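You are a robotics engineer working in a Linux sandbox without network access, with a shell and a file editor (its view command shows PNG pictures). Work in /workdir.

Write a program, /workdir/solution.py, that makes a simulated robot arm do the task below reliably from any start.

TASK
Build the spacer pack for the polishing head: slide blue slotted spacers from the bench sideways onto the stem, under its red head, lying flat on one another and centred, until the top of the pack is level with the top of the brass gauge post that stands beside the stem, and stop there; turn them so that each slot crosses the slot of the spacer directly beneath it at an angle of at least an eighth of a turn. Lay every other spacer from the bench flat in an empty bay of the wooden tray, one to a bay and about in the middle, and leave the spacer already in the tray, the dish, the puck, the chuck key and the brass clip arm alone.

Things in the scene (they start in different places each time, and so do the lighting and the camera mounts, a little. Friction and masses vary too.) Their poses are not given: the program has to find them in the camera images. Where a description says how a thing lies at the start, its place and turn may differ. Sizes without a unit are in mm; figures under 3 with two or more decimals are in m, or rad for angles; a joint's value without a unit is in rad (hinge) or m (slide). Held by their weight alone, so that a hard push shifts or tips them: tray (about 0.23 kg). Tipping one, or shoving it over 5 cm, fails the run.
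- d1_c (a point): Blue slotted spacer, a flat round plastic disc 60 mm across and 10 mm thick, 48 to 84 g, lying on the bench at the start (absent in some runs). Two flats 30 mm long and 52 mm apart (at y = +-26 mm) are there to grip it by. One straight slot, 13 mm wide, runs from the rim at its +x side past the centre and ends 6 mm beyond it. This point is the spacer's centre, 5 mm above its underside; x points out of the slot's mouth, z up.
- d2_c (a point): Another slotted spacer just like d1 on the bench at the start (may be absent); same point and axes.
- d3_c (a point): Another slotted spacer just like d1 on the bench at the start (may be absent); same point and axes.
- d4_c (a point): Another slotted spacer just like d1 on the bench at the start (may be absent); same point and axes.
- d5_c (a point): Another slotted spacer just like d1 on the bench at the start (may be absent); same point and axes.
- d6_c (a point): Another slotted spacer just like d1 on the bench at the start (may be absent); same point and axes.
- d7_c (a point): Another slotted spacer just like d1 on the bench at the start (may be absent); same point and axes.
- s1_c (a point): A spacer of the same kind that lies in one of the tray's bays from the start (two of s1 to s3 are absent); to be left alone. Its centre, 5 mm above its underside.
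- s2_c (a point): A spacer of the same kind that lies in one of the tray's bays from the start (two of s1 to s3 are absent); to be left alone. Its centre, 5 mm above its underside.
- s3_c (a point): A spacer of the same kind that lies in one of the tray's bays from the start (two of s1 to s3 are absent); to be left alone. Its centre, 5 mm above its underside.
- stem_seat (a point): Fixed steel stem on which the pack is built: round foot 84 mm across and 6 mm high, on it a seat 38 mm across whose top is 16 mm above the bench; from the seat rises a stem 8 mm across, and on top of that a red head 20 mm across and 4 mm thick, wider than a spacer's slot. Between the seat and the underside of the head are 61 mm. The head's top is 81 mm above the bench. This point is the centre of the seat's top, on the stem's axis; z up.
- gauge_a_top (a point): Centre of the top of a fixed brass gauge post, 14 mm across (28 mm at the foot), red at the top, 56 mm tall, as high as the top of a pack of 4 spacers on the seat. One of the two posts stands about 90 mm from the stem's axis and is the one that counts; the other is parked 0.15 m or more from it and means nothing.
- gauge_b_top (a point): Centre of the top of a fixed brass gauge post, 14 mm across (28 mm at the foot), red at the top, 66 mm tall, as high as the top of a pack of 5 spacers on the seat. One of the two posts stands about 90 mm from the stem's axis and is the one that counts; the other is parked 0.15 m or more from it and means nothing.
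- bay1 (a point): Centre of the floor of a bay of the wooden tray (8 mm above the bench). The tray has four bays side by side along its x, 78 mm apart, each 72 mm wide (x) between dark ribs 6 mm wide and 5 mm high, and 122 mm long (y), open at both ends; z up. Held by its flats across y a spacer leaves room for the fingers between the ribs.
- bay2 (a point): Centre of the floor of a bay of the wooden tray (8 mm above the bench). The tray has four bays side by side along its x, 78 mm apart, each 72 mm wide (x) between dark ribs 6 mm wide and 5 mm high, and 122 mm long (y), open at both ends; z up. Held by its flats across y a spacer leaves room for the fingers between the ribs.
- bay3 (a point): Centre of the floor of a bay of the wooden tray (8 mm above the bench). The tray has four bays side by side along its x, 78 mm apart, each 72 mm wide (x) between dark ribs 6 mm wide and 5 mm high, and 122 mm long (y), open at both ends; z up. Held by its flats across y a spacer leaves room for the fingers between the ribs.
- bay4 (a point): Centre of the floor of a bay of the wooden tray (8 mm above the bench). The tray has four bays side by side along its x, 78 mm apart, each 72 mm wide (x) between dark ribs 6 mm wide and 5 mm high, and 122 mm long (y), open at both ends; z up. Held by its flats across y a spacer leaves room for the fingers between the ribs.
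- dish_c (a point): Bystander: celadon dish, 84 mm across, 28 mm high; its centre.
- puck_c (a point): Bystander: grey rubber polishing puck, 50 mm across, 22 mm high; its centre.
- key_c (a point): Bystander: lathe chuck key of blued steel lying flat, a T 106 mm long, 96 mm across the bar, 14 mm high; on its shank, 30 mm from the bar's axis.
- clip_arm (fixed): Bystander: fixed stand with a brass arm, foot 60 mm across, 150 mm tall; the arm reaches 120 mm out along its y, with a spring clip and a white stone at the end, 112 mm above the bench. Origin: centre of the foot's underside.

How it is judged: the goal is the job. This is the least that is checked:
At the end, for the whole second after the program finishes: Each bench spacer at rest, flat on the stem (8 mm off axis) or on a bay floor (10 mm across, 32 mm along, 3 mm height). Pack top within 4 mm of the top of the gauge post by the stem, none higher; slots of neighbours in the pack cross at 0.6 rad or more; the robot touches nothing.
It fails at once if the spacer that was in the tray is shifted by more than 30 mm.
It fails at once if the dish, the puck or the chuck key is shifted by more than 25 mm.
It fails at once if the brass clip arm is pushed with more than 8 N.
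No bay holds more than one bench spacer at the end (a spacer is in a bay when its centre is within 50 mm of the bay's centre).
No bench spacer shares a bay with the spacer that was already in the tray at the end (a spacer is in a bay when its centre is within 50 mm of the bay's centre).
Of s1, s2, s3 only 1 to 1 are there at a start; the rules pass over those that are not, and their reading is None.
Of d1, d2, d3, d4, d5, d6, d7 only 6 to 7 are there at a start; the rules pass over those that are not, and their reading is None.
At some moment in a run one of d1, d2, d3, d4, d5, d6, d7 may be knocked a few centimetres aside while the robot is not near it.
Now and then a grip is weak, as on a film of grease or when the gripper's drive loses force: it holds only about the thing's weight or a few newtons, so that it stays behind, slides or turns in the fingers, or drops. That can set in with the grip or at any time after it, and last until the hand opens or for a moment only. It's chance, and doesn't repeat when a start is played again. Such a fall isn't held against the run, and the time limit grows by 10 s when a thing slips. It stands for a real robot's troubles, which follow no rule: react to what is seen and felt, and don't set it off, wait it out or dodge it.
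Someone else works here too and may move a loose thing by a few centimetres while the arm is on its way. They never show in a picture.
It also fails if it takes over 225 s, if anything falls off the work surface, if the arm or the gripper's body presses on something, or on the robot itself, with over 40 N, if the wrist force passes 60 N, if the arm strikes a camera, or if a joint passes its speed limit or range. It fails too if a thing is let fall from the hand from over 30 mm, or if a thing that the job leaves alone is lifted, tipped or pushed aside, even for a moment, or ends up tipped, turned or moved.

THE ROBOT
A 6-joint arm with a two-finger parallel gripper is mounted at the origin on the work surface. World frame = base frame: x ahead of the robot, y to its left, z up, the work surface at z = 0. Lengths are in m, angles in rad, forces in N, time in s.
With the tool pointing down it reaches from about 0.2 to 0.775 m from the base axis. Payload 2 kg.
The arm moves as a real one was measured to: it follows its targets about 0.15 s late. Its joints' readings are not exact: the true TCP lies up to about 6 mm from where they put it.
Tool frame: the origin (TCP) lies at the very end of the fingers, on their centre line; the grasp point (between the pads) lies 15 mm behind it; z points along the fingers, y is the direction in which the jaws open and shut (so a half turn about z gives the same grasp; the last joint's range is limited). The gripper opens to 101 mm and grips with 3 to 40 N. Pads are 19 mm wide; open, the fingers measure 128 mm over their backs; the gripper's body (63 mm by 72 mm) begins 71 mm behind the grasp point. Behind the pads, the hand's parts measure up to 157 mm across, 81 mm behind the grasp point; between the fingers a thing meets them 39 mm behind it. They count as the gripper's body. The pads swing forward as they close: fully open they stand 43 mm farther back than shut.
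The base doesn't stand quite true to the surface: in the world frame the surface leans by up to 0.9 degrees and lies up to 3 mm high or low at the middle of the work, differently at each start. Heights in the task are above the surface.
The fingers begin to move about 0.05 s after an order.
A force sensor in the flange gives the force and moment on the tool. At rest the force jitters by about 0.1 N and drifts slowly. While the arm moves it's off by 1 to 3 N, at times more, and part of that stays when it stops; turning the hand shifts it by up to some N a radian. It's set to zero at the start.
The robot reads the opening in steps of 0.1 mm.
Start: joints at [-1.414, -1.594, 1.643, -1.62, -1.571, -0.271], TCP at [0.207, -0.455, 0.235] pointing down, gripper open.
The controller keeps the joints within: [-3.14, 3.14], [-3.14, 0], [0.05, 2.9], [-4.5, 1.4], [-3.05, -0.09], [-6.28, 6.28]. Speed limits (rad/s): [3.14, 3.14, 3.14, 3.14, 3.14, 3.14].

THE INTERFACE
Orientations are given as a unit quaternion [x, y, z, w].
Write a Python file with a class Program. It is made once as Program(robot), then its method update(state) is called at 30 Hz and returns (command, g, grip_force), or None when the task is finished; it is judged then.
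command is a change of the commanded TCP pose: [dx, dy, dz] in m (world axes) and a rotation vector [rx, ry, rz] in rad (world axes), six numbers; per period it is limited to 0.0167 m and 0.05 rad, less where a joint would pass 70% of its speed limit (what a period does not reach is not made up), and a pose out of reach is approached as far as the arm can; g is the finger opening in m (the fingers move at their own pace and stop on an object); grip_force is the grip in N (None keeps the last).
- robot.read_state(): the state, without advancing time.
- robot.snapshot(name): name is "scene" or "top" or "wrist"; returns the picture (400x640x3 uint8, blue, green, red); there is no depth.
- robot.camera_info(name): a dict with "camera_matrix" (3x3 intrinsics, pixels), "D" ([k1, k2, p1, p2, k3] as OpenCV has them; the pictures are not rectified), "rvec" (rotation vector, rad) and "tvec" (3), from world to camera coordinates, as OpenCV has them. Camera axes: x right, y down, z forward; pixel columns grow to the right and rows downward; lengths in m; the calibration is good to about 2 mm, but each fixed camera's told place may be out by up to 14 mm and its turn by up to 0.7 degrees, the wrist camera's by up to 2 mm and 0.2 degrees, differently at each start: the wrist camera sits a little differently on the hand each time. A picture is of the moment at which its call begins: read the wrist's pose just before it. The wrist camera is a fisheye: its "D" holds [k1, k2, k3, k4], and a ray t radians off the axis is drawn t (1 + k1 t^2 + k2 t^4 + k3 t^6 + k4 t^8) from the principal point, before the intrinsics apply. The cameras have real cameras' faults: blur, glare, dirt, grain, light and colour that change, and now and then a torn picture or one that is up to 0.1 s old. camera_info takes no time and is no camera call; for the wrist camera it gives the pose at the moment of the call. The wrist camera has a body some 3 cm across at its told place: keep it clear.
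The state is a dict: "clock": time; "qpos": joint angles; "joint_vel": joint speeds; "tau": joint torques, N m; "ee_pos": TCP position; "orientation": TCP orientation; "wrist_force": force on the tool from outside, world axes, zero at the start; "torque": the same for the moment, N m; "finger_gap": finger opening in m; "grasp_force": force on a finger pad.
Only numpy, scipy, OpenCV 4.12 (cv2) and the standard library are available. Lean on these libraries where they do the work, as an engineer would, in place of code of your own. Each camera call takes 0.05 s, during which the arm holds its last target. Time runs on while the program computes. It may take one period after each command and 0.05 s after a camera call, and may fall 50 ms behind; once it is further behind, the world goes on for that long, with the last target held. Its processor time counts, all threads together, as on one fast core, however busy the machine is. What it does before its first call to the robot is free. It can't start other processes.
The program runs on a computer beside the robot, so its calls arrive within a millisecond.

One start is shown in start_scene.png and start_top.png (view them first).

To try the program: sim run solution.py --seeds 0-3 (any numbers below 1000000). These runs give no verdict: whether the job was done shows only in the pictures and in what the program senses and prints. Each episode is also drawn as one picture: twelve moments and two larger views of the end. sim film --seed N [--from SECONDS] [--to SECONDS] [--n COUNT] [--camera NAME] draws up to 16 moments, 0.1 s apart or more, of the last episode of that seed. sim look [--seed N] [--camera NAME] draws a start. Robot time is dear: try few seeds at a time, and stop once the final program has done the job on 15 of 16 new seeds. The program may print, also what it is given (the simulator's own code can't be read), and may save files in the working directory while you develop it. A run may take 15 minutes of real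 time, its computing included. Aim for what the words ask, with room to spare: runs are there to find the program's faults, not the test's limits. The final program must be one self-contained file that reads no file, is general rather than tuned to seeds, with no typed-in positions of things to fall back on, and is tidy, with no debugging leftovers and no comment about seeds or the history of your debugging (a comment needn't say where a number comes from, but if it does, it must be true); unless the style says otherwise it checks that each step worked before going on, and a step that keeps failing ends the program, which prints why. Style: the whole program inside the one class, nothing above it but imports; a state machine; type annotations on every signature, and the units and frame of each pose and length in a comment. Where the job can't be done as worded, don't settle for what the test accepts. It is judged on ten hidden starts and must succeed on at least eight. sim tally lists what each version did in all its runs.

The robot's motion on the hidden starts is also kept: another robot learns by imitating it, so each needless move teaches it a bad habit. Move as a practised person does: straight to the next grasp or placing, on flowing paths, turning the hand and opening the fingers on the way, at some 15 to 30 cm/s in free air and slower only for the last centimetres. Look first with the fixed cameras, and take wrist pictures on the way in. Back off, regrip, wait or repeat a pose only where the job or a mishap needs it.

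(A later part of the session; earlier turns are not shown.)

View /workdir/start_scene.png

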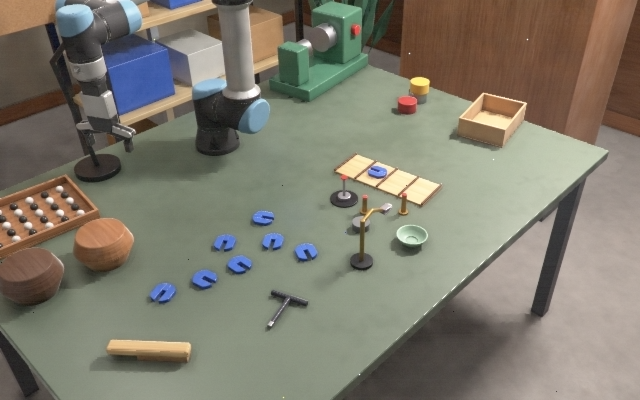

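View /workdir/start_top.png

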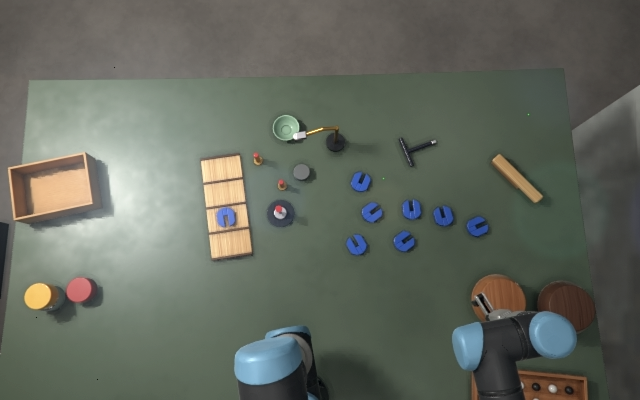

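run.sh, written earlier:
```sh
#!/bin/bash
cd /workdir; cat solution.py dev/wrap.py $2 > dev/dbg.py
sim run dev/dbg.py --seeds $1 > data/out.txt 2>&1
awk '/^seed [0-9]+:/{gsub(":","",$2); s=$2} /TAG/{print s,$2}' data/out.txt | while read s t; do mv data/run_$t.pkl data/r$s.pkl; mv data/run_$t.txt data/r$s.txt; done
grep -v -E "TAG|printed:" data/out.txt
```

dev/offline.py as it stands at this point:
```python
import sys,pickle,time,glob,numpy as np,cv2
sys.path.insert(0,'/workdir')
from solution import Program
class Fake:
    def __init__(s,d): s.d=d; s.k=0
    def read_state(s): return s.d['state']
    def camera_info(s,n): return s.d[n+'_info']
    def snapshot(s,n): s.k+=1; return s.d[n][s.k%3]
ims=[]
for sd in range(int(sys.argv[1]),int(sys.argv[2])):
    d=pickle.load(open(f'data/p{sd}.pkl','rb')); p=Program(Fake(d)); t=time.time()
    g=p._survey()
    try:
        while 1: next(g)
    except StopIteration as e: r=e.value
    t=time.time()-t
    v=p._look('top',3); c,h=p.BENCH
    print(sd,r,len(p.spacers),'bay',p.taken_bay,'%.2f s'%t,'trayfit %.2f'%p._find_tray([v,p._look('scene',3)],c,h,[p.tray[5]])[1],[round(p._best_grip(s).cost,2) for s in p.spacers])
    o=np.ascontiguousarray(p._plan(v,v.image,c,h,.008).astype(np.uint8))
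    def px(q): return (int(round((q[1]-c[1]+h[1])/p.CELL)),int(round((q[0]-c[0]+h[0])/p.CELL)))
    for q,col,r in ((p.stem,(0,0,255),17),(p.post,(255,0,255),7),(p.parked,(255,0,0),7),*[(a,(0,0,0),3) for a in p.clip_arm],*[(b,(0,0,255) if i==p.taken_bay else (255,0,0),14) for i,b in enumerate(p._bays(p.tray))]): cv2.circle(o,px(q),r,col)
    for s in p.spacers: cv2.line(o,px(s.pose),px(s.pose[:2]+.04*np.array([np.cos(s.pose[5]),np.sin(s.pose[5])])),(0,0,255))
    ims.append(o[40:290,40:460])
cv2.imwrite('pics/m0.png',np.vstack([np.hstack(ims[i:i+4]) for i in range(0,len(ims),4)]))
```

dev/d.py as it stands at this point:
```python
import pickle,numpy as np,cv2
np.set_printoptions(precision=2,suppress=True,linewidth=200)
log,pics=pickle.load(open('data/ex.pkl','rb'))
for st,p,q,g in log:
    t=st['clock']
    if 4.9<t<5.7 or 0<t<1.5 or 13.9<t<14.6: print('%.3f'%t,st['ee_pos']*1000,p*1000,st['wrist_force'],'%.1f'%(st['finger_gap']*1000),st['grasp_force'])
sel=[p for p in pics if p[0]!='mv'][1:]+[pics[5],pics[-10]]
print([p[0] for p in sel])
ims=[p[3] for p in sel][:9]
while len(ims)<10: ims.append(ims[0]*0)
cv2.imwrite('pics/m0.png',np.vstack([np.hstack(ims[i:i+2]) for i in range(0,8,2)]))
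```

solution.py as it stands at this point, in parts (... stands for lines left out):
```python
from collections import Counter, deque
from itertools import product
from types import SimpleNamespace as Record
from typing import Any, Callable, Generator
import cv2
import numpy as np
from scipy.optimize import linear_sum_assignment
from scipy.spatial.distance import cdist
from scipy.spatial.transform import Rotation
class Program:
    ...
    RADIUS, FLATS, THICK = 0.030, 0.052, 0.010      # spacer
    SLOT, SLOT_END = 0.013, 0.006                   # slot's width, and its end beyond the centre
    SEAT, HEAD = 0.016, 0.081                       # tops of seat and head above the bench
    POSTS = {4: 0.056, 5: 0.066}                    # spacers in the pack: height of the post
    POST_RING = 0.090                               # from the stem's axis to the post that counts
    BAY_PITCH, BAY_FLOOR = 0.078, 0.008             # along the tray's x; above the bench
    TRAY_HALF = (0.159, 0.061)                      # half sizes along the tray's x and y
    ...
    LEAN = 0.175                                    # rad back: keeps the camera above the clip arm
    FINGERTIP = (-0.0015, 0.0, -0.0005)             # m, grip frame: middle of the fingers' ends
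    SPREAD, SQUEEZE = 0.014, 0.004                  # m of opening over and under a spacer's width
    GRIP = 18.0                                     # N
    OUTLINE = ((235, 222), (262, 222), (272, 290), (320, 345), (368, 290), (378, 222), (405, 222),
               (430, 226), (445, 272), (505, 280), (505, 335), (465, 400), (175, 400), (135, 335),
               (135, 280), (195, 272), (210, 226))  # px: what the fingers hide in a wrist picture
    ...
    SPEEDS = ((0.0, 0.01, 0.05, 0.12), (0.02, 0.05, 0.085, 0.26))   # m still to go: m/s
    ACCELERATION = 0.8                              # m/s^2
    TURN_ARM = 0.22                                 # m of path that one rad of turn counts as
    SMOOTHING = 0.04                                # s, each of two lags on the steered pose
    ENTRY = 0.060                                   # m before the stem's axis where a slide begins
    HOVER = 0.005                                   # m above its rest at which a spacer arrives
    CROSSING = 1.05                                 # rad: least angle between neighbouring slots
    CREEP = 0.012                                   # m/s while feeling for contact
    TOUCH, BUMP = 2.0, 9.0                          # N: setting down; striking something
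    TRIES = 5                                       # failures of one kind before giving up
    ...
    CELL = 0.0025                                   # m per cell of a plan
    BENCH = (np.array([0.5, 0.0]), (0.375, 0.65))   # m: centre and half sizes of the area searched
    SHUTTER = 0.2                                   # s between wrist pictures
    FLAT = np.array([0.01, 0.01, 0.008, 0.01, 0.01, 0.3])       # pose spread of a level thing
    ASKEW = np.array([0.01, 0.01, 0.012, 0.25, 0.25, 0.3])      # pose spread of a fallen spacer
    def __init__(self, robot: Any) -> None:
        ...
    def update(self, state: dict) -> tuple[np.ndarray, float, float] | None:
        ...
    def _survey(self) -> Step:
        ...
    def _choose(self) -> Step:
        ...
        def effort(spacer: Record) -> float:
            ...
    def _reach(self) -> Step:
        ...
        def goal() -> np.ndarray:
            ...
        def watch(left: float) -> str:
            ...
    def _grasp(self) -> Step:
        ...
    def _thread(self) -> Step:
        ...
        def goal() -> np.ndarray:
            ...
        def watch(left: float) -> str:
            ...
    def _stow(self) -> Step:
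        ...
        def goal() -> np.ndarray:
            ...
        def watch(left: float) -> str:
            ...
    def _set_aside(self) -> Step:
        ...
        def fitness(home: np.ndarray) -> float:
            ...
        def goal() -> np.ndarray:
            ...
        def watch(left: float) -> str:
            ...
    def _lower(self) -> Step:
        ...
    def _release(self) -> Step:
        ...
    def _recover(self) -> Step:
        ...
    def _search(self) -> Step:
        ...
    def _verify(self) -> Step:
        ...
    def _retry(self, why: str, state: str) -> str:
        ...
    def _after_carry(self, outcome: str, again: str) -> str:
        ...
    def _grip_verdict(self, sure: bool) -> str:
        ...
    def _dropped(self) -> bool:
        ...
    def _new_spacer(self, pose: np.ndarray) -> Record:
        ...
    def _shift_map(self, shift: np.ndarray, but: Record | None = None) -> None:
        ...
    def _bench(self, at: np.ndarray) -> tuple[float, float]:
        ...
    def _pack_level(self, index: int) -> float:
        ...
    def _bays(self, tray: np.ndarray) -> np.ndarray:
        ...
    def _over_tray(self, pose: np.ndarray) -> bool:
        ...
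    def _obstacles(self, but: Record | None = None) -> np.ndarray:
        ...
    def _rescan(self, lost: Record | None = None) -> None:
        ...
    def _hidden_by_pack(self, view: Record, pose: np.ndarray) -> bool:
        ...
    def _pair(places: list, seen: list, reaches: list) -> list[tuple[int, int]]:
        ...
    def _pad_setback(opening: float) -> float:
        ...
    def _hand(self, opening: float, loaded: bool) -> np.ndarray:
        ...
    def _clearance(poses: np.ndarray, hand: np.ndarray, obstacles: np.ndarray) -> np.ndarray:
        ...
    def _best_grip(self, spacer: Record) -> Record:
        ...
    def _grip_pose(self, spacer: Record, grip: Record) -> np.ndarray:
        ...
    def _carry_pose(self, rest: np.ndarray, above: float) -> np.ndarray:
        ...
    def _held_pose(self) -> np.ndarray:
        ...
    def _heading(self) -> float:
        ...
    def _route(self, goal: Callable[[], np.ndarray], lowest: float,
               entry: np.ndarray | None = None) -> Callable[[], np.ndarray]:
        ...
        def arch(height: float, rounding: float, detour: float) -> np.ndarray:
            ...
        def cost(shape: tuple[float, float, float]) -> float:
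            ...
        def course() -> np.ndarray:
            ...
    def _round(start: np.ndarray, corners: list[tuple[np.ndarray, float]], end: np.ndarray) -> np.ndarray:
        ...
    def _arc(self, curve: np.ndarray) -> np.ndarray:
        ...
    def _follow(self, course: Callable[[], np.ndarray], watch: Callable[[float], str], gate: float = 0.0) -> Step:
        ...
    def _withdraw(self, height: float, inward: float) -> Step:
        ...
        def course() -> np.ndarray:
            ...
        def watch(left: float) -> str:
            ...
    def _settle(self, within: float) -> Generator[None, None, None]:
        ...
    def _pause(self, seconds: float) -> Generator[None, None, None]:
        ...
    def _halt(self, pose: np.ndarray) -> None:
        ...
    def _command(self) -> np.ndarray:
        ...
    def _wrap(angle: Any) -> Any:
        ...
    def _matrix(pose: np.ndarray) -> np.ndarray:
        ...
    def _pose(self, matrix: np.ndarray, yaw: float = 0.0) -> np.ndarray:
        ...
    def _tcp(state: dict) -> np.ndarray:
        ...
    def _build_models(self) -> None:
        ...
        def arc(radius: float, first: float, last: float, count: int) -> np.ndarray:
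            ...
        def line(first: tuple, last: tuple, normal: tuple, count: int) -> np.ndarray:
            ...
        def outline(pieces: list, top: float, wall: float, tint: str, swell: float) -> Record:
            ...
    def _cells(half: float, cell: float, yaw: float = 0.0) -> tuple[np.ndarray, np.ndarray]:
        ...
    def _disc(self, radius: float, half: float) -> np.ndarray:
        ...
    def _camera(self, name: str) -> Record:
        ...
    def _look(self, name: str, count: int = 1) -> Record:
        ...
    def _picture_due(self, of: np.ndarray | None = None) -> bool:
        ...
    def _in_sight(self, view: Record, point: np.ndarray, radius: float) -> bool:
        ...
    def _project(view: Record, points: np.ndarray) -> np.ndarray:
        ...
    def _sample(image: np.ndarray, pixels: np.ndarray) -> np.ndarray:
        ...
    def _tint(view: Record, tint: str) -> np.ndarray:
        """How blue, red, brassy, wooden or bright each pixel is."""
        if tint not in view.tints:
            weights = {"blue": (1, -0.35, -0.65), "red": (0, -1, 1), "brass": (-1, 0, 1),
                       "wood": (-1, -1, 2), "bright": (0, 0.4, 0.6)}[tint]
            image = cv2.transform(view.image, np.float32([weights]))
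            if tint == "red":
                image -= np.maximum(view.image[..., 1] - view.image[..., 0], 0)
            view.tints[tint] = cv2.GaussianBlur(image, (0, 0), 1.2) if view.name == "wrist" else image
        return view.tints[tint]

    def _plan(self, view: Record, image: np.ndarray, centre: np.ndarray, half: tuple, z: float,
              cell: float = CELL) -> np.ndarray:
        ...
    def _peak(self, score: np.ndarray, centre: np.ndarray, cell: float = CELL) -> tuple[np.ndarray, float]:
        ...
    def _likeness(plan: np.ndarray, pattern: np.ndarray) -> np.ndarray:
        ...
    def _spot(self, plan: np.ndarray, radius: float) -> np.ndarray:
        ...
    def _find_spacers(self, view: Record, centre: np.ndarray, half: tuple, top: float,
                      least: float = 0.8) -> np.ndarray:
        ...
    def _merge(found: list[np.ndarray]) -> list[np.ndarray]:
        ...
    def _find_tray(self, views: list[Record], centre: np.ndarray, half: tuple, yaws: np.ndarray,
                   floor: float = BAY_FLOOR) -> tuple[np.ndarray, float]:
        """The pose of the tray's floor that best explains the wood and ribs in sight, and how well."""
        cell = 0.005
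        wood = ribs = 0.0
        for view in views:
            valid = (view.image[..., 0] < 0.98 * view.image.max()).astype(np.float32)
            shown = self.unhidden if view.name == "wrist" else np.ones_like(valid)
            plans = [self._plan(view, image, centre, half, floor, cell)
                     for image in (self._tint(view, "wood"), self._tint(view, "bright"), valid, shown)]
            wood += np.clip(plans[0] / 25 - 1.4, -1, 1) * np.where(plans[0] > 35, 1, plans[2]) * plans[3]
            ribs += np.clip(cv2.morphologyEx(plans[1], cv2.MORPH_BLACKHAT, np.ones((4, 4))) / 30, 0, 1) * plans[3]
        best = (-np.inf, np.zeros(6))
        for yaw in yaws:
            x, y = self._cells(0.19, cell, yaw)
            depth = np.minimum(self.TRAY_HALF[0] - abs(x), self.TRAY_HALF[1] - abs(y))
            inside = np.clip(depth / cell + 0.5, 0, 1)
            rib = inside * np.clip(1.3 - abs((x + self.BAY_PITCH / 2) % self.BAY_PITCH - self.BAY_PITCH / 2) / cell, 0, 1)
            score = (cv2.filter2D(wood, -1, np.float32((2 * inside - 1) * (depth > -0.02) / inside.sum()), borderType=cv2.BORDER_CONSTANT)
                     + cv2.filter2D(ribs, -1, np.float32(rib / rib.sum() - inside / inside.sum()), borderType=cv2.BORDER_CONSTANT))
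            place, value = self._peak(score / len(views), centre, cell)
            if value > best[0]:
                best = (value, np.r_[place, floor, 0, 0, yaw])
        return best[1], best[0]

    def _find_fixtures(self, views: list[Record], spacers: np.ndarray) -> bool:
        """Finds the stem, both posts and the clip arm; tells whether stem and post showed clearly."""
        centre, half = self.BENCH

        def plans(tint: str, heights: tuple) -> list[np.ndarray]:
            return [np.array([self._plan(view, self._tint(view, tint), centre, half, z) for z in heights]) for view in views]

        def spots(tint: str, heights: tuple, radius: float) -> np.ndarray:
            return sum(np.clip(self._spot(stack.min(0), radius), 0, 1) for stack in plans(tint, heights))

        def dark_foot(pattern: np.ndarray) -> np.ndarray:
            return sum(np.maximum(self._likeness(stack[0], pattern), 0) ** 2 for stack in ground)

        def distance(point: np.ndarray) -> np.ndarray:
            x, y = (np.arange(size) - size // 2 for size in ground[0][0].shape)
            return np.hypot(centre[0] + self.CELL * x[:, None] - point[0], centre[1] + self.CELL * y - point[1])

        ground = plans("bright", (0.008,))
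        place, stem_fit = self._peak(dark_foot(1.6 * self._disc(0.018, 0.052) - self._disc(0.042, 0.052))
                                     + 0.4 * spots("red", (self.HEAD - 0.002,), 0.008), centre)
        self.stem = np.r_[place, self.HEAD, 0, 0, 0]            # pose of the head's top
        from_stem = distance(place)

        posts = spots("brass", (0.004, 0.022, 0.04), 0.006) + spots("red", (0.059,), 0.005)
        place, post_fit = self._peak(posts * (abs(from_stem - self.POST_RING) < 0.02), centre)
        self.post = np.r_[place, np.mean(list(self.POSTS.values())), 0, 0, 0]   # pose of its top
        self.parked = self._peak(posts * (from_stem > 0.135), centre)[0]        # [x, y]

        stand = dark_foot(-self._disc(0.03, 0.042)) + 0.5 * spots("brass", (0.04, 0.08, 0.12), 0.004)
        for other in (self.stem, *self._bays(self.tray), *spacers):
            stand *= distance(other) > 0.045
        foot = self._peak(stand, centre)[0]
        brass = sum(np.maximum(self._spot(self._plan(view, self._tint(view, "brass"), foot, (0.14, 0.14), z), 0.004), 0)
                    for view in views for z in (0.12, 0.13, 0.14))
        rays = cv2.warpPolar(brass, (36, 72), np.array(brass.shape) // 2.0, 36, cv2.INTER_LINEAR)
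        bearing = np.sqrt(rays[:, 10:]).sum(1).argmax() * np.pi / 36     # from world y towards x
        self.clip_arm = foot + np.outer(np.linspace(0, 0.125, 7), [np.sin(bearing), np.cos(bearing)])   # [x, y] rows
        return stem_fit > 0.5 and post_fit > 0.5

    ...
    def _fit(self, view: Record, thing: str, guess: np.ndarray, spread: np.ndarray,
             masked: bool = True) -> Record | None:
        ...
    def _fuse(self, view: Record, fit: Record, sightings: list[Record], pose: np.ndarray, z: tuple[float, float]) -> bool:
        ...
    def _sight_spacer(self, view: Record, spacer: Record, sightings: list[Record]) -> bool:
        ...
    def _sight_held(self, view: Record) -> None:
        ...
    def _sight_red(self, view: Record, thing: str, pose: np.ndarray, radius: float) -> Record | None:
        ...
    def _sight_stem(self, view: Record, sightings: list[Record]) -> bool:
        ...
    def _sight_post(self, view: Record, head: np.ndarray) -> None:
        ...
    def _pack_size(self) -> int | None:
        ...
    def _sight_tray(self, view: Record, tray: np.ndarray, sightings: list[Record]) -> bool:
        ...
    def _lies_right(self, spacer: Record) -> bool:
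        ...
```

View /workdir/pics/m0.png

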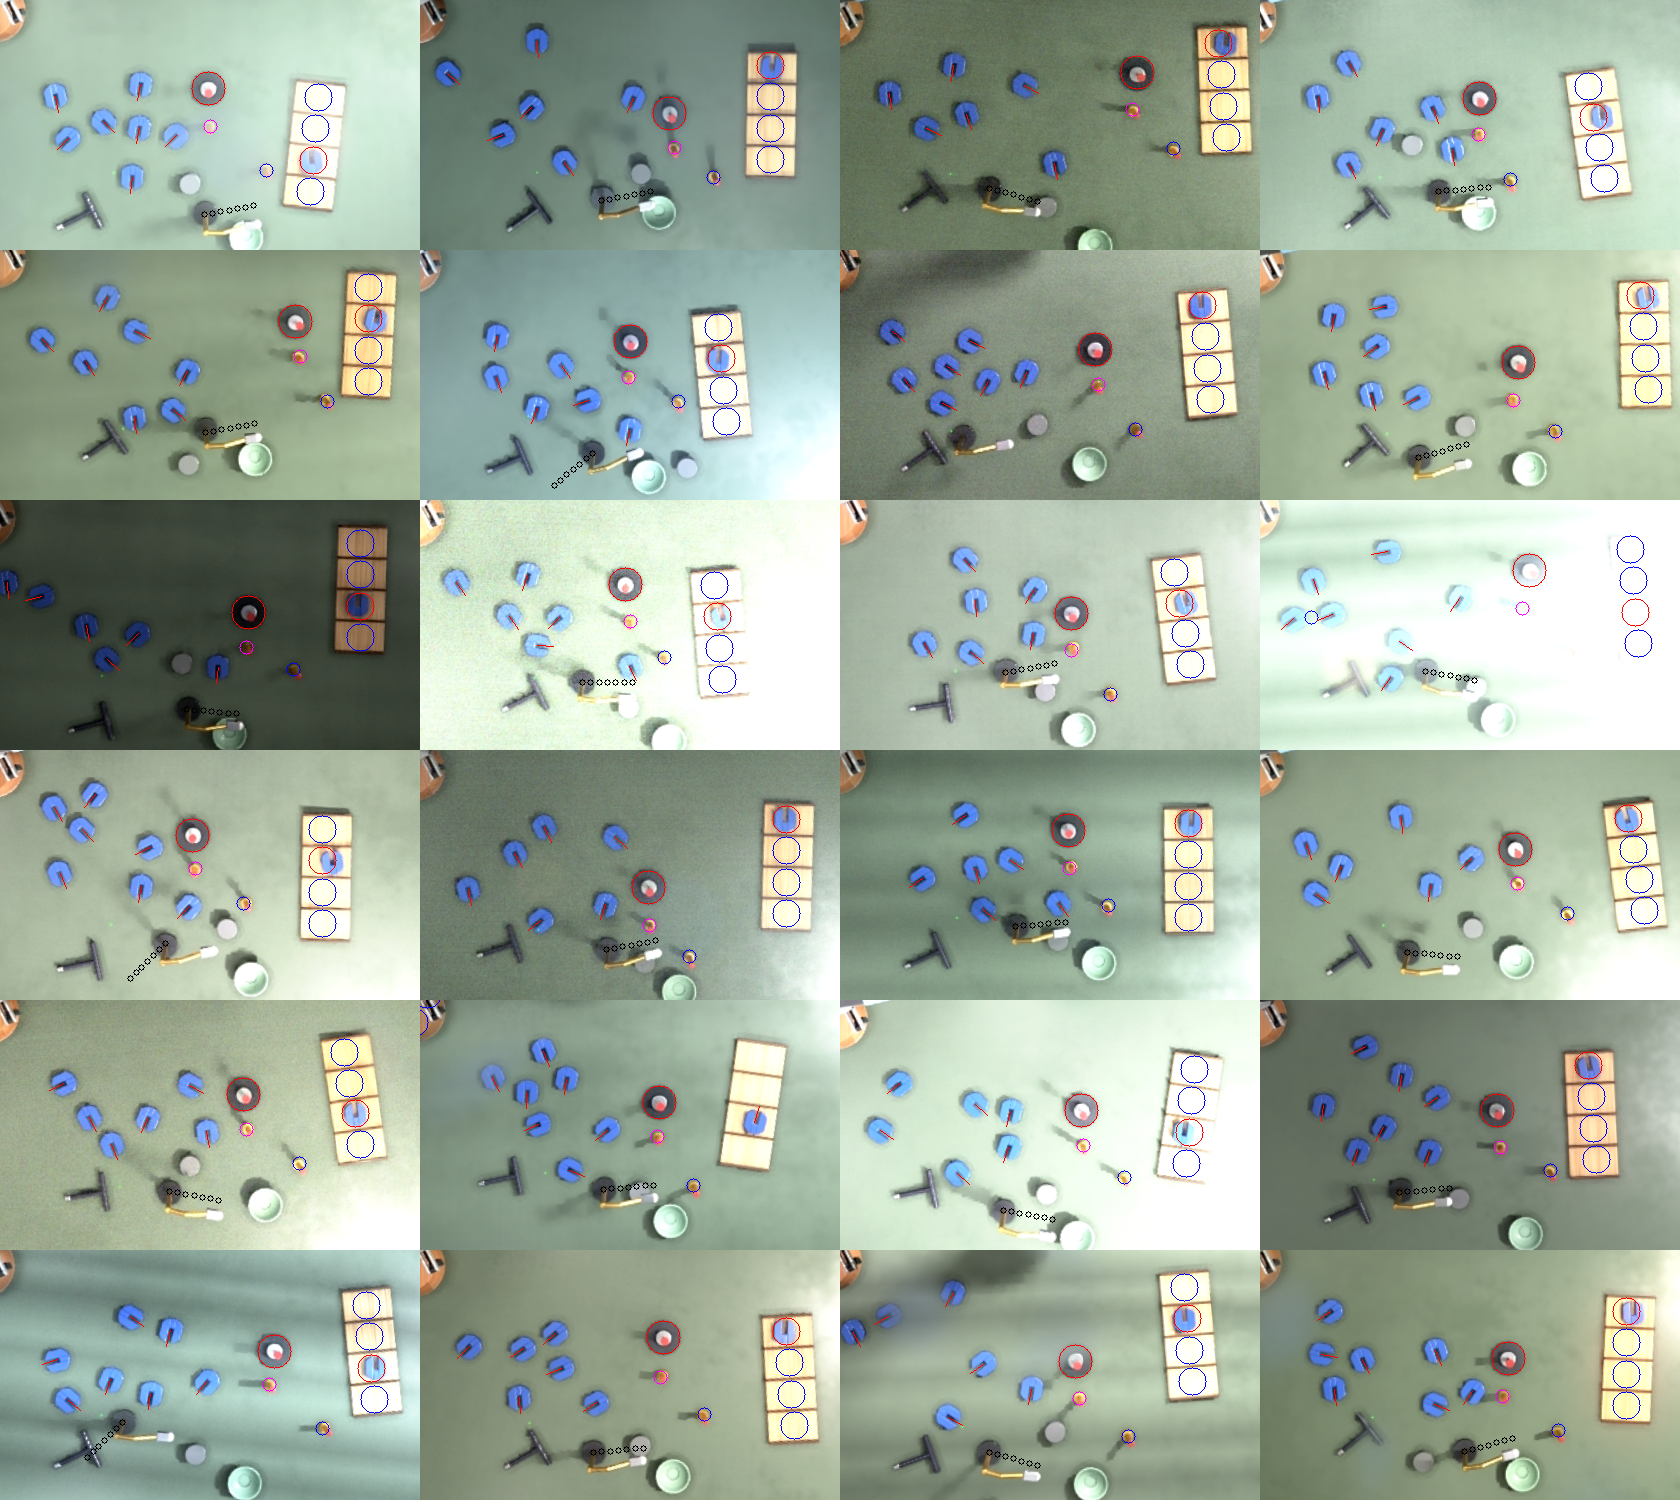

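```bash
cd /workdir; cat > dev/e.py <<'E'
exec(open('dev/offline.py').read().split('ims=[]')[0])
rows=[]
for sd in (17,6,0):
    d=pickle.load(open(f'data/p{sd}.pkl','rb')); p=Program(Fake(d)); c,h=p.BENCH; r=[]
    for n in ('top','scene'):
        v=p._look(n,3); o=p._plan(v,v.image,c,h,.008); w=p._plan(v,p._tint(v,'wood'),c,h,.008); print(sd,n,np.median(w))
        r.append(np.vstack([o,np.dstack([np.clip(w+100,0,255)]*3)])[:,:])
    rows.append(np.hstack(r))
cv2.imwrite('pics/m0.png',cv2.resize(np.vstack(rows),None,fx=.8,fy=.8))
E
python3 dev/e.py
```

View /workdir/pics/m0.png

```text
17 top -22.126953
17 scene 6.390625
6 top -4.0
6 scene 15.058594
0 top -32.765625
0 scene 5.71875
[ WARN:0@0.804] global loadsave.cpp:1063 imwrite_ Unsupported depth image for selected encoder is fallbacked to CV_8U.
```

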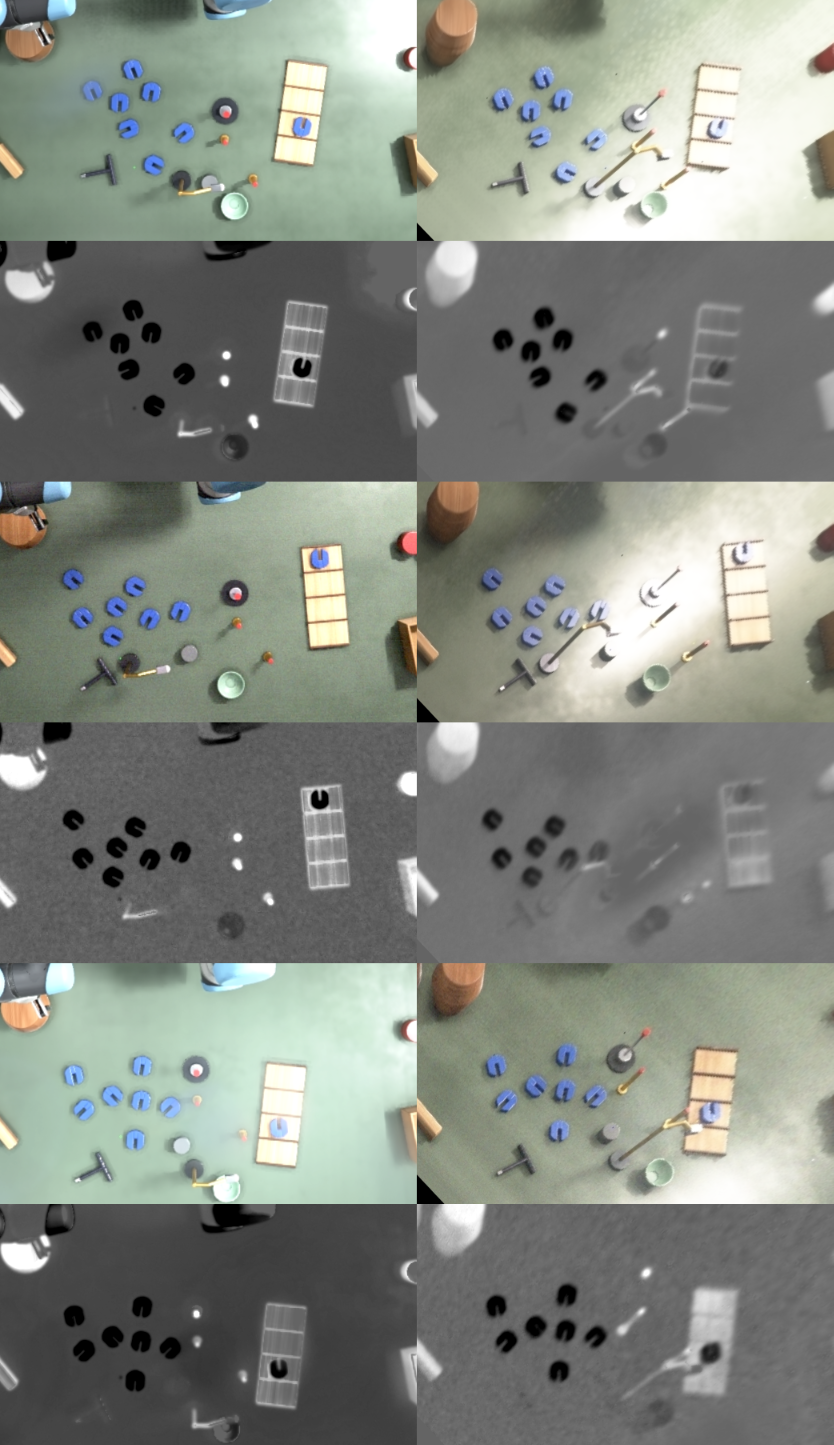

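```bash
cd /workdir; python3 - <<'E'
s=open('solution.py').read()
def rep(a,b):
    global s
    assert s.count(a)==1,a
    s=s.replace(a,b)
rep('''            if tint == "red":
                image -= np.maximum(view.image[..., 1] - view.image[..., 0], 0)
''','''            if tint == "red":
                image -= np.maximum(view.image[..., 1] - view.image[..., 0], 0)
            if tint in ("red", "brass", "wood"):            # counted from the bench's own tint
                image = np.maximum(image - np.percentile(image[::8, ::8], 35), 0)
''')
rep('''np.clip(plans[0] / 25 - 1.4, -1, 1) * np.where(plans[0] > 35, 1, plans[2]) * plans[3]''','''np.clip(plans[0] / 20 - 1.4, -1, 1) * plans[2] * plans[3]''')
rep('''np.ones((4, 4))) / 30, 0, 1) * plans[3]''','''np.ones((4, 4))) / 20, 0, 1.5) * plans[3]''')
rep('''        stand = dark_foot(-self._disc(0.03, 0.042)) + 0.5 * spots("brass", (0.04, 0.08, 0.12), 0.004)
''','''        brass = [sum(np.clip(self._spot(plan, 0.004), 0, 1) for plan in stack) for stack in plans("brass", (0.12, 0.13, 0.14))]
        stand = dark_foot(-self._disc(0.03, 0.042)) * (0.3 + cv2.dilate(sum(brass), np.ones((5, 5))).clip(0, 2))
''')
rep('''        brass = sum(np.maximum(self._spot(self._plan(view, self._tint(view, "brass"), foot, (0.14, 0.14), z), 0.004), 0)
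                    for view in views for z in (0.12, 0.13, 0.14))
        rays = cv2.warpPolar(brass, (36, 72), np.array(brass.shape) // 2.0, 36, cv2.INTER_LINEAR)
        bearing = np.sqrt(rays[:, 10:]).sum(1).argmax() * np.pi / 36     # from world y towards x
''','''        cell = np.float32(np.unravel_index(stand.argmax(), stand.shape)[::-1])
        top, scene = (cv2.warpPolar(plan, (36, 72), cell, 36, cv2.INTER_LINEAR)[:, 10:].mean(1) for plan in brass)
        bearing = ((top + 0.03) * (scene + 0.3)).argmax() * np.pi / 36      # from world y towards x
''')
open('solution.py','w').write(s)
E
python3 dev/offline.py 0 24 | cut -c1-50
```

View /workdir/pics/m0.png

```text
0 choose 7 bay 2 0.60 s trayfit 1.11 [0.0, 0.0, 0.
1 choose 6 bay 0 0.62 s trayfit 1.74 [0.0, 0.0, 0.
2 choose 6 bay 0 0.62 s trayfit 1.12 [0.0, 0.0, 0.
3 choose 6 bay 1 0.74 s trayfit 1.33 [0.0, 0.0, 0.
4 choose 7 bay 1 0.55 s trayfit 1.43 [0.0, 0.0, 0.
5 choose 6 bay 1 0.60 s trayfit 1.39 [0.0, 0.0, 0.
6 choose 7 bay 0 0.49 s trayfit 1.21 [0.0, 0.0, 0.
7 choose 6 bay 0 0.67 s trayfit 1.51 [0.0, 0.0, 0.
8 choose 6 bay 2 0.66 s trayfit 1.50 [0.0, 0.0, 0.
9 choose 6 bay 1 0.51 s trayfit 1.17 [0.0, 0.0, 0.
10 choose 6 bay 1 0.49 s trayfit 1.32 [0.0, 0.0, 0
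11 choose 7 bay 2 0.56 s trayfit 0.88 [0.0, 0.0, 0
12 choose 7 bay 1 0.53 s trayfit 1.56 [0.0, 0.0, 0
13 choose 6 bay 0 0.48 s trayfit 1.73 [0.0, 0.0, 0
14 choose 6 bay 0 0.51 s trayfit 1.87 [0.0, 0.0, 0
15 choose 6 bay 0 0.54 s trayfit 1.26 [0.0, 0.0, 0
16 choose 6 bay 2 0.65 s trayfit 1.67 [0.0, 0.0, 0
17 choose 7 bay 2 0.60 s trayfit 0.82 [0.0, 0.0, 0
18 choose 6 bay 2 0.72 s trayfit 1.05 [0.0, 0.0, 0
19 choose 7 bay 0 0.68 s trayfit 1.61 [0.0, 0.0, 0
20 choose 7 bay 2 0.64 s trayfit 1.47 [0.0, 0.0, 0
21 choose 6 bay 0 0.64 s trayfit 1.85 [0.0, 0.0, 0
22 choose 6 bay 1 0.63 s trayfit 1.33 [0.0, 0.0, 0
23 choose 7 bay 0 0.68 s trayfit 1.59 [0.0, 0.0, 0
/workdir/solution.py:956: RuntimeWarning: overflow encountered in multiply
  bearing = ((top + 0.03) * (scene + 0.3)).argmax() * np.pi / 36      # from world y towards x
```

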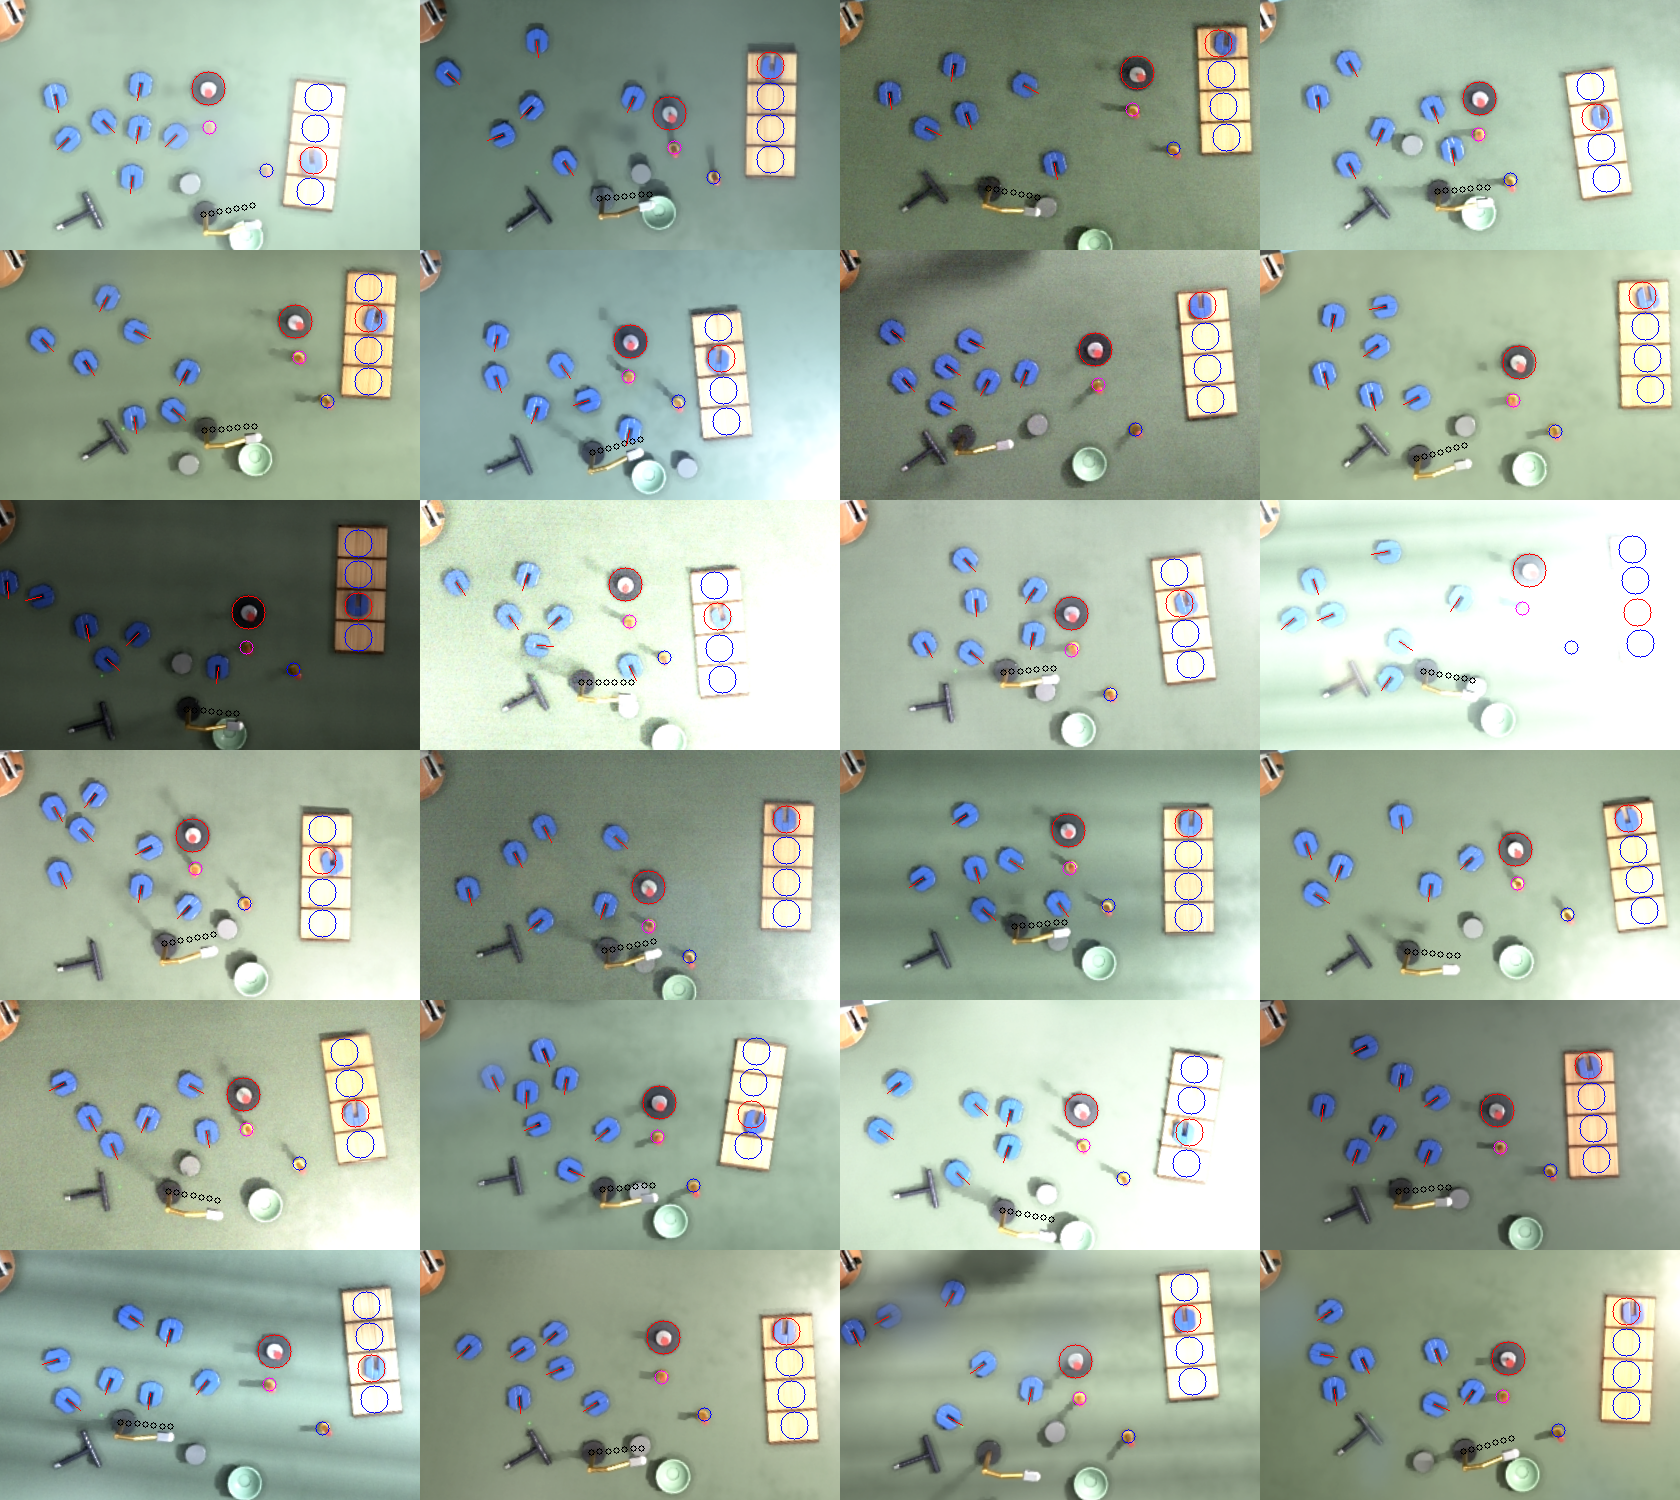

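```bash
cd /workdir; cat > dev/ed.py <<'E'
s=open('/workdir/solution.py').read()
def rep(a,b):
    global s
    assert s.count(a)==1,(s.count(a),a)
    s=s.replace(a,b)
def between(a,b,new):
    global s
    assert s.count(a)==1,(s.count(a),a)
    i=s.index(a); j=s.index(b,i); s=s[:i]+new+s[j:]
def save(): open('/workdir/solution.py','w').write(s)
E
python3 - <<'E'
exec(open('dev/ed.py').read())
rep('''        for other in (self.stem, *self._bays(self.tray), *spacers):
''','''        stand *= cv2.blur(plans("wood", (0.008,))[0][0], (21, 21)) < 45      # the foot has no colour
        for other in (self.stem, *self._bays(self.tray), *spacers):
''')
rep("cell, 36, cv2.INTER_LINEAR)","cell, 36, cv2.WARP_FILL_OUTLIERS)")
save()
E
sed -i 's/\[round(p._best_grip(s).cost,2) for s in p.spacers\]/p.clip_arm[[0,-1]].round(2).tolist()/' dev/offline.py; python3 dev/offline.py 0 24; dev/run.sh 1; wc -l solution.py
```

```text
0 choose 7 bay 2 0.46 s trayfit 1.11 [[0.76, -0.04], [0.74, 0.08]]
1 choose 6 bay 0 0.46 s trayfit 1.74 [[0.72, -0.1], [0.71, 0.02]]
2 choose 6 bay 0 0.42 s trayfit 1.12 [[0.7, -0.18], [0.72, -0.06]]
3 choose 6 bay 1 0.44 s trayfit 1.33 [[0.7, -0.11], [0.69, 0.02]]
4 choose 7 bay 1 0.42 s trayfit 1.43 [[0.68, -0.04], [0.66, 0.08]]
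5 choose 6 bay 1 0.65 s trayfit 1.39 [[0.73, -0.12], [0.7, 0.0]]
6 choose 7 bay 0 0.58 s trayfit 1.21 [[0.34, 0.6], [0.26, 0.69]]
7 choose 6 bay 0 0.56 s trayfit 1.51 [[0.74, -0.16], [0.71, -0.04]]
8 choose 6 bay 2 0.62 s trayfit 1.50 [[0.75, -0.08], [0.76, 0.04]]
9 choose 6 bay 1 0.70 s trayfit 1.17 [[0.68, -0.15], [0.68, -0.02]]
10 choose 6 bay 1 0.59 s trayfit 1.32 [[0.66, -0.14], [0.64, -0.02]]
11 choose 7 bay 2 0.60 s trayfit 0.88 [[0.65, -0.14], [0.67, -0.02]]
12 choose 7 bay 1 0.68 s trayfit 1.56 [[0.71, -0.14], [0.69, -0.02]]
13 choose 6 bay 0 0.68 s trayfit 1.73 [[0.72, -0.09], [0.7, 0.03]]
14 choose 6 bay 0 0.68 s trayfit 1.87 [[0.66, -0.12], [0.65, 0.01]]
15 choose 6 bay 0 0.64 s trayfit 1.26 [[0.73, -0.18], [0.74, -0.06]]
16 choose 6 bay 2 0.73 s trayfit 1.67 [[0.7, -0.13], [0.72, -0.01]]
17 choose 7 bay 2 0.63 s trayfit 0.82 [[0.7, -0.1], [0.69, 0.03]]
18 choose 6 bay 2 0.63 s trayfit 1.05 [[0.75, -0.14], [0.77, -0.02]]
19 choose 7 bay 0 0.69 s trayfit 1.61 [[0.7, -0.2], [0.69, -0.08]]
20 choose 7 bay 2 0.63 s trayfit 1.47 [[0.66, -0.25], [0.67, -0.13]]
21 choose 6 bay 0 0.67 s trayfit 1.85 [[0.73, -0.12], [0.72, 0.0]]
22 choose 6 bay 1 0.61 s trayfit 1.33 [[0.35, 0.6], [0.25, 0.68]]
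23 choose 7 bay 0 0.66 s trayfit 1.59 [[0.73, -0.04], [0.7, 0.08]]
seed 1: stopped at 56.26 s: the program stopped with an error, or used up its computing time (56.26 s, 0.28 s of it while the program computed)
  peaks (forces smoothed over 0.04 s; joint_speed as a share of its limit): {'wrist_N': 11.01, 'joint_speed': 0.43}; upsets: ['d4 knocked at 33.1 s']
    Traceback (most recent call last):
      File "/workdir/dev/dbg.py", line 1176, in update
        _pk.dump(dict(L=s.L,V=s.V,stem=getattr(s,'stem',None),tray=getattr(s,'tray',None),pack=[p.pose for p in s.pack]),open('/workdir/data/run_%s.pkl'%s.tag,'wb')); open('/workdir/data/run_%s.txt'%s.tag,'w').write('\n'.join(s.T)+'\n')
        ~~~~~~~~^^^^^^^^^^^^^^^^^^^^^^^^^^^^^^^^^^^^^^^^^^^^^^^^^^^^^^^^^^^^^^^^^^^^^^^^^^^^^^^^^^^^^^^^^^^^^^^^^^^^^^^^^^^^^^^^^^^^^^^^^^^^^^^^^^^^^^^^^^^^^^^^^^^^^
    OSError: [Errno 27] File too large
    a spacer lies 0.070 m from where it was
    47.4 s: carrying a spacer: not seen clearly
    49.6 s: carrying a spacer: not seen clearly
    51.8 s: carrying a spacer: not seen clearly
    54.0 s: carrying a spacer: not seen clearly
    giving up after 5 tries: carrying a spacer: not seen clearly
    post rays 12 spread 0.28 h=64.9 5
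    seats [18.4 18.9 19.7 19.6 19.4] levels [4.3 3.6 2.8 4.2 3.5]
seed 1 drawn, picture: /workdir/pics/film_28_1.png
1 run
1130 solution.py
mv: cannot stat 'data/run_2.00511.txt': No such file or directory
```

View /workdir/pics/film_28_1.png

```bash
cd /workdir; ls -la data/r1.pkl; python3 - <<'E'
s=open('dev/wrap.py').read()
s=s.replace("            _pk.dump(","            for d in s.V: d['image']=cv2.imencode('.jpg',d['image'],[cv2.IMWRITE_JPEG_QUALITY,97,cv2.IMWRITE_JPEG_SAMPLING_FACTOR,cv2.IMWRITE_JPEG_SAMPLING_FACTOR_444])[1]\n            _pk.dump(")
open('dev/wrap.py','w').write(s)
E
cat > dev/f.py <<'E'
exec(open('dev/offline.py').read().split('ims=[]')[0])
from types import SimpleNamespace as NS
np.set_printoptions(precision=4,suppress=True)
d=pickle.load(open('data/p1.pkl','rb')); p=Program(Fake(d)); list(p._survey()); print(p.tray)
log,pics=pickle.load(open('data/ex.pkl','rb'))
for tag,st,info,img in pics[-16:]:
    d['wrist_info']=info; d['wrist']=[img]*3; v=p._look('wrist'); tray=p.tray.copy(); tray[2]=.012
    t=time.time(); g,m=p._find_tray([v],tray,(.21,.16),tray[5]+np.array([-.07,0,.07]),tray[2]); t=time.time()-t
    f=p._fit(v,'tray',g,p.FLAT)
    print(g,round(m,2),None if f is None else (f.pose,round(f.support,2),round(f.shown,2)),round(t,3))
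E
python3 dev/f.py
```

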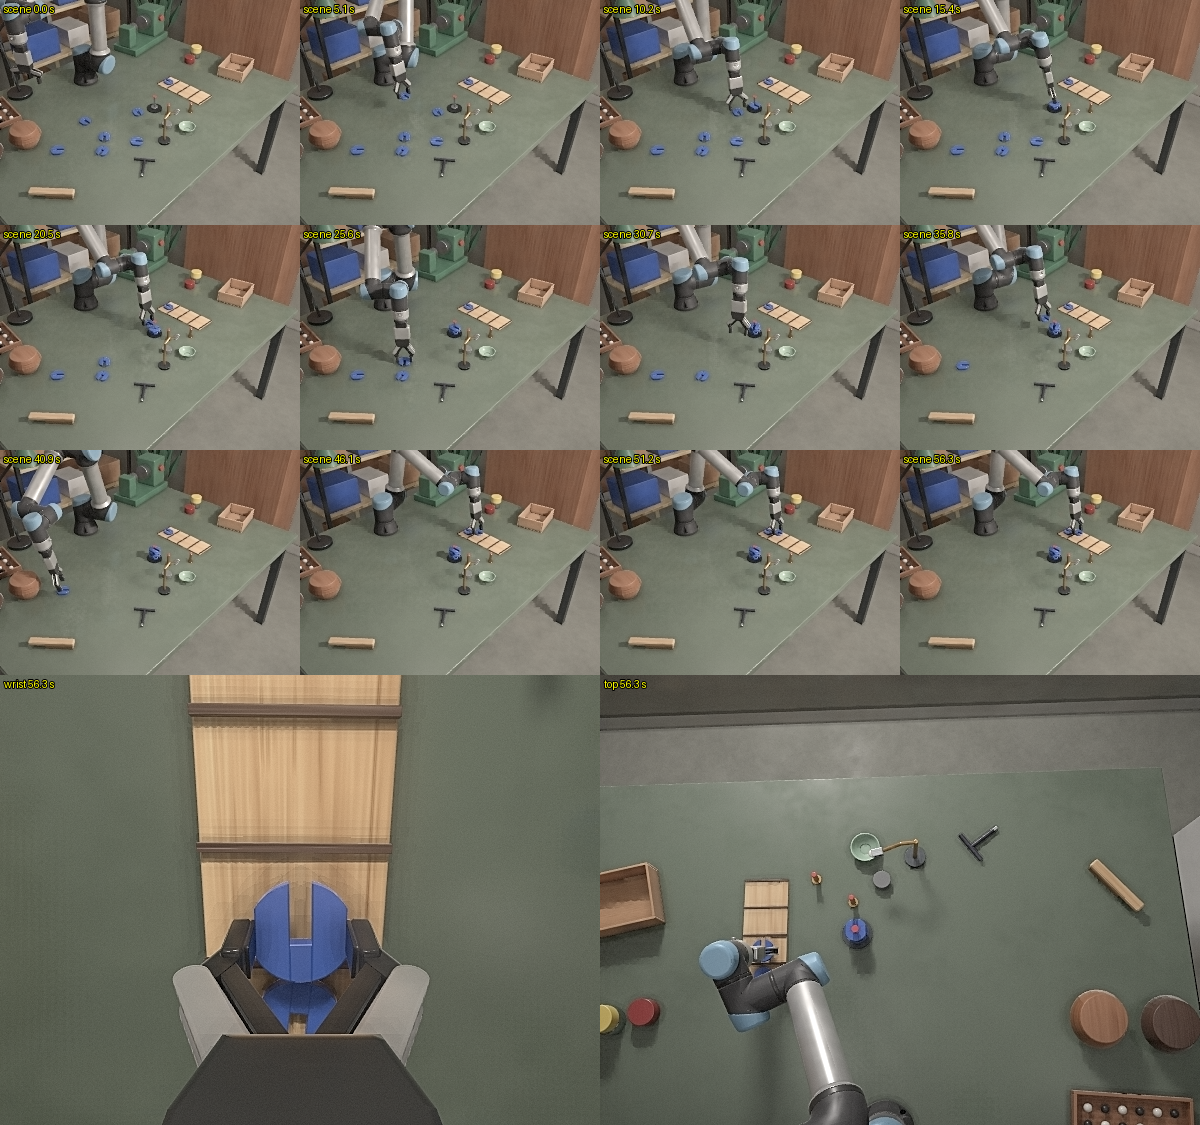

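```text
-rw-r--r-- 1 agent agent 67108864 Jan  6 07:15 data/r1.pkl
[0.505 0.325 0.008 0.    0.    0.   ]
[0.51  0.315 0.012 0.    0.    0.07 ] 0.24 (array([ 0.5153,  0.3154,  0.0109,  0.0004,  0.0004, -0.0169]), np.float64(0.26), np.float64(0.19)) 0.023
[0.515 0.31  0.012 0.    0.    0.   ] 0.5 (array([ 0.5206,  0.3124,  0.0184,  0.0086, -0.0073, -0.0189]), np.float64(0.45), np.float64(0.35)) 0.02
[0.515 0.315 0.012 0.    0.    0.   ] 0.85 (array([ 0.5166,  0.3148,  0.0155, -0.0243, -0.0028, -0.0178]), np.float64(0.56), np.float64(0.55)) 0.016
[ 0.52   0.315  0.012  0.     0.    -0.07 ] 1.19 (array([ 0.5189,  0.3151,  0.0147,  0.0185, -0.0417, -0.0493]), np.float64(0.42), np.float64(0.7)) 0.016
[0.52  0.315 0.012 0.    0.    0.   ] 1.23 (array([ 0.5192,  0.3148,  0.0166,  0.015 , -0.0163, -0.0251]), np.float64(0.33), np.float64(0.68)) 0.018
[0.52  0.315 0.012 0.    0.    0.   ] 1.32 (array([ 0.5192,  0.3151,  0.018 ,  0.0012, -0.0055, -0.0173]), np.float64(0.43), np.float64(0.69)) 0.019
[0.52  0.315 0.012 0.    0.    0.   ] 1.36 (array([ 0.5191,  0.3156,  0.0177,  0.0071,  0.0016, -0.0121]), np.float64(0.47), np.float64(0.66)) 0.019
[0.52  0.315 0.012 0.    0.    0.   ] 1.26 (array([ 0.5191,  0.3159,  0.0167,  0.0071, -0.0141, -0.0108]), np.float64(0.39), np.float64(0.62)) 0.02
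[0.52  0.315 0.012 0.    0.    0.   ] 1.25 (array([ 0.519 ,  0.3165,  0.016 ,  0.0036, -0.0188, -0.0172]), np.float64(0.43), np.float64(0.6)) 0.019
[0.52  0.315 0.012 0.    0.    0.   ] 1.24 (array([ 0.5192,  0.3166,  0.0162, -0.0007, -0.0244, -0.018 ]), np.float64(0.42), np.float64(0.62)) 0.02
[0.52  0.315 0.012 0.    0.    0.   ] 1.23 (array([ 0.5189,  0.3164,  0.0163, -0.0014, -0.0142, -0.0162]), np.float64(0.37), np.float64(0.6)) 0.019
[0.52  0.315 0.012 0.    0.    0.   ] 1.21 (array([ 0.5189,  0.3166,  0.016 , -0.0028, -0.0187, -0.0179]), np.float64(0.39), np.float64(0.59)) 0.019
[0.52  0.315 0.012 0.    0.    0.   ] 1.19 (array([ 0.5191,  0.3164,  0.0147,  0.0003, -0.0195, -0.0166]), np.float64(0.4), np.float64(0.56)) 0.019
[0.52  0.315 0.012 0.    0.    0.   ] 1.11 (array([ 0.5191,  0.3165,  0.0158,  0.0008, -0.0088, -0.0164]), np.float64(0.44), np.float64(0.53)) 0.018
[0.595 0.315 0.012 0.    0.    0.   ] 1.06 (array([ 0.597 ,  0.3153,  0.0168,  0.0004,  0.0001, -0.0146]), np.float64(0.31), np.float64(0.49)) 0.019
[0.52  0.315 0.012 0.    0.    0.   ] 1.04 (array([ 0.5192,  0.3166,  0.0164, -0.0005, -0.0036, -0.0168]), np.float64(0.34), np.float64(0.49)) 0.018
```

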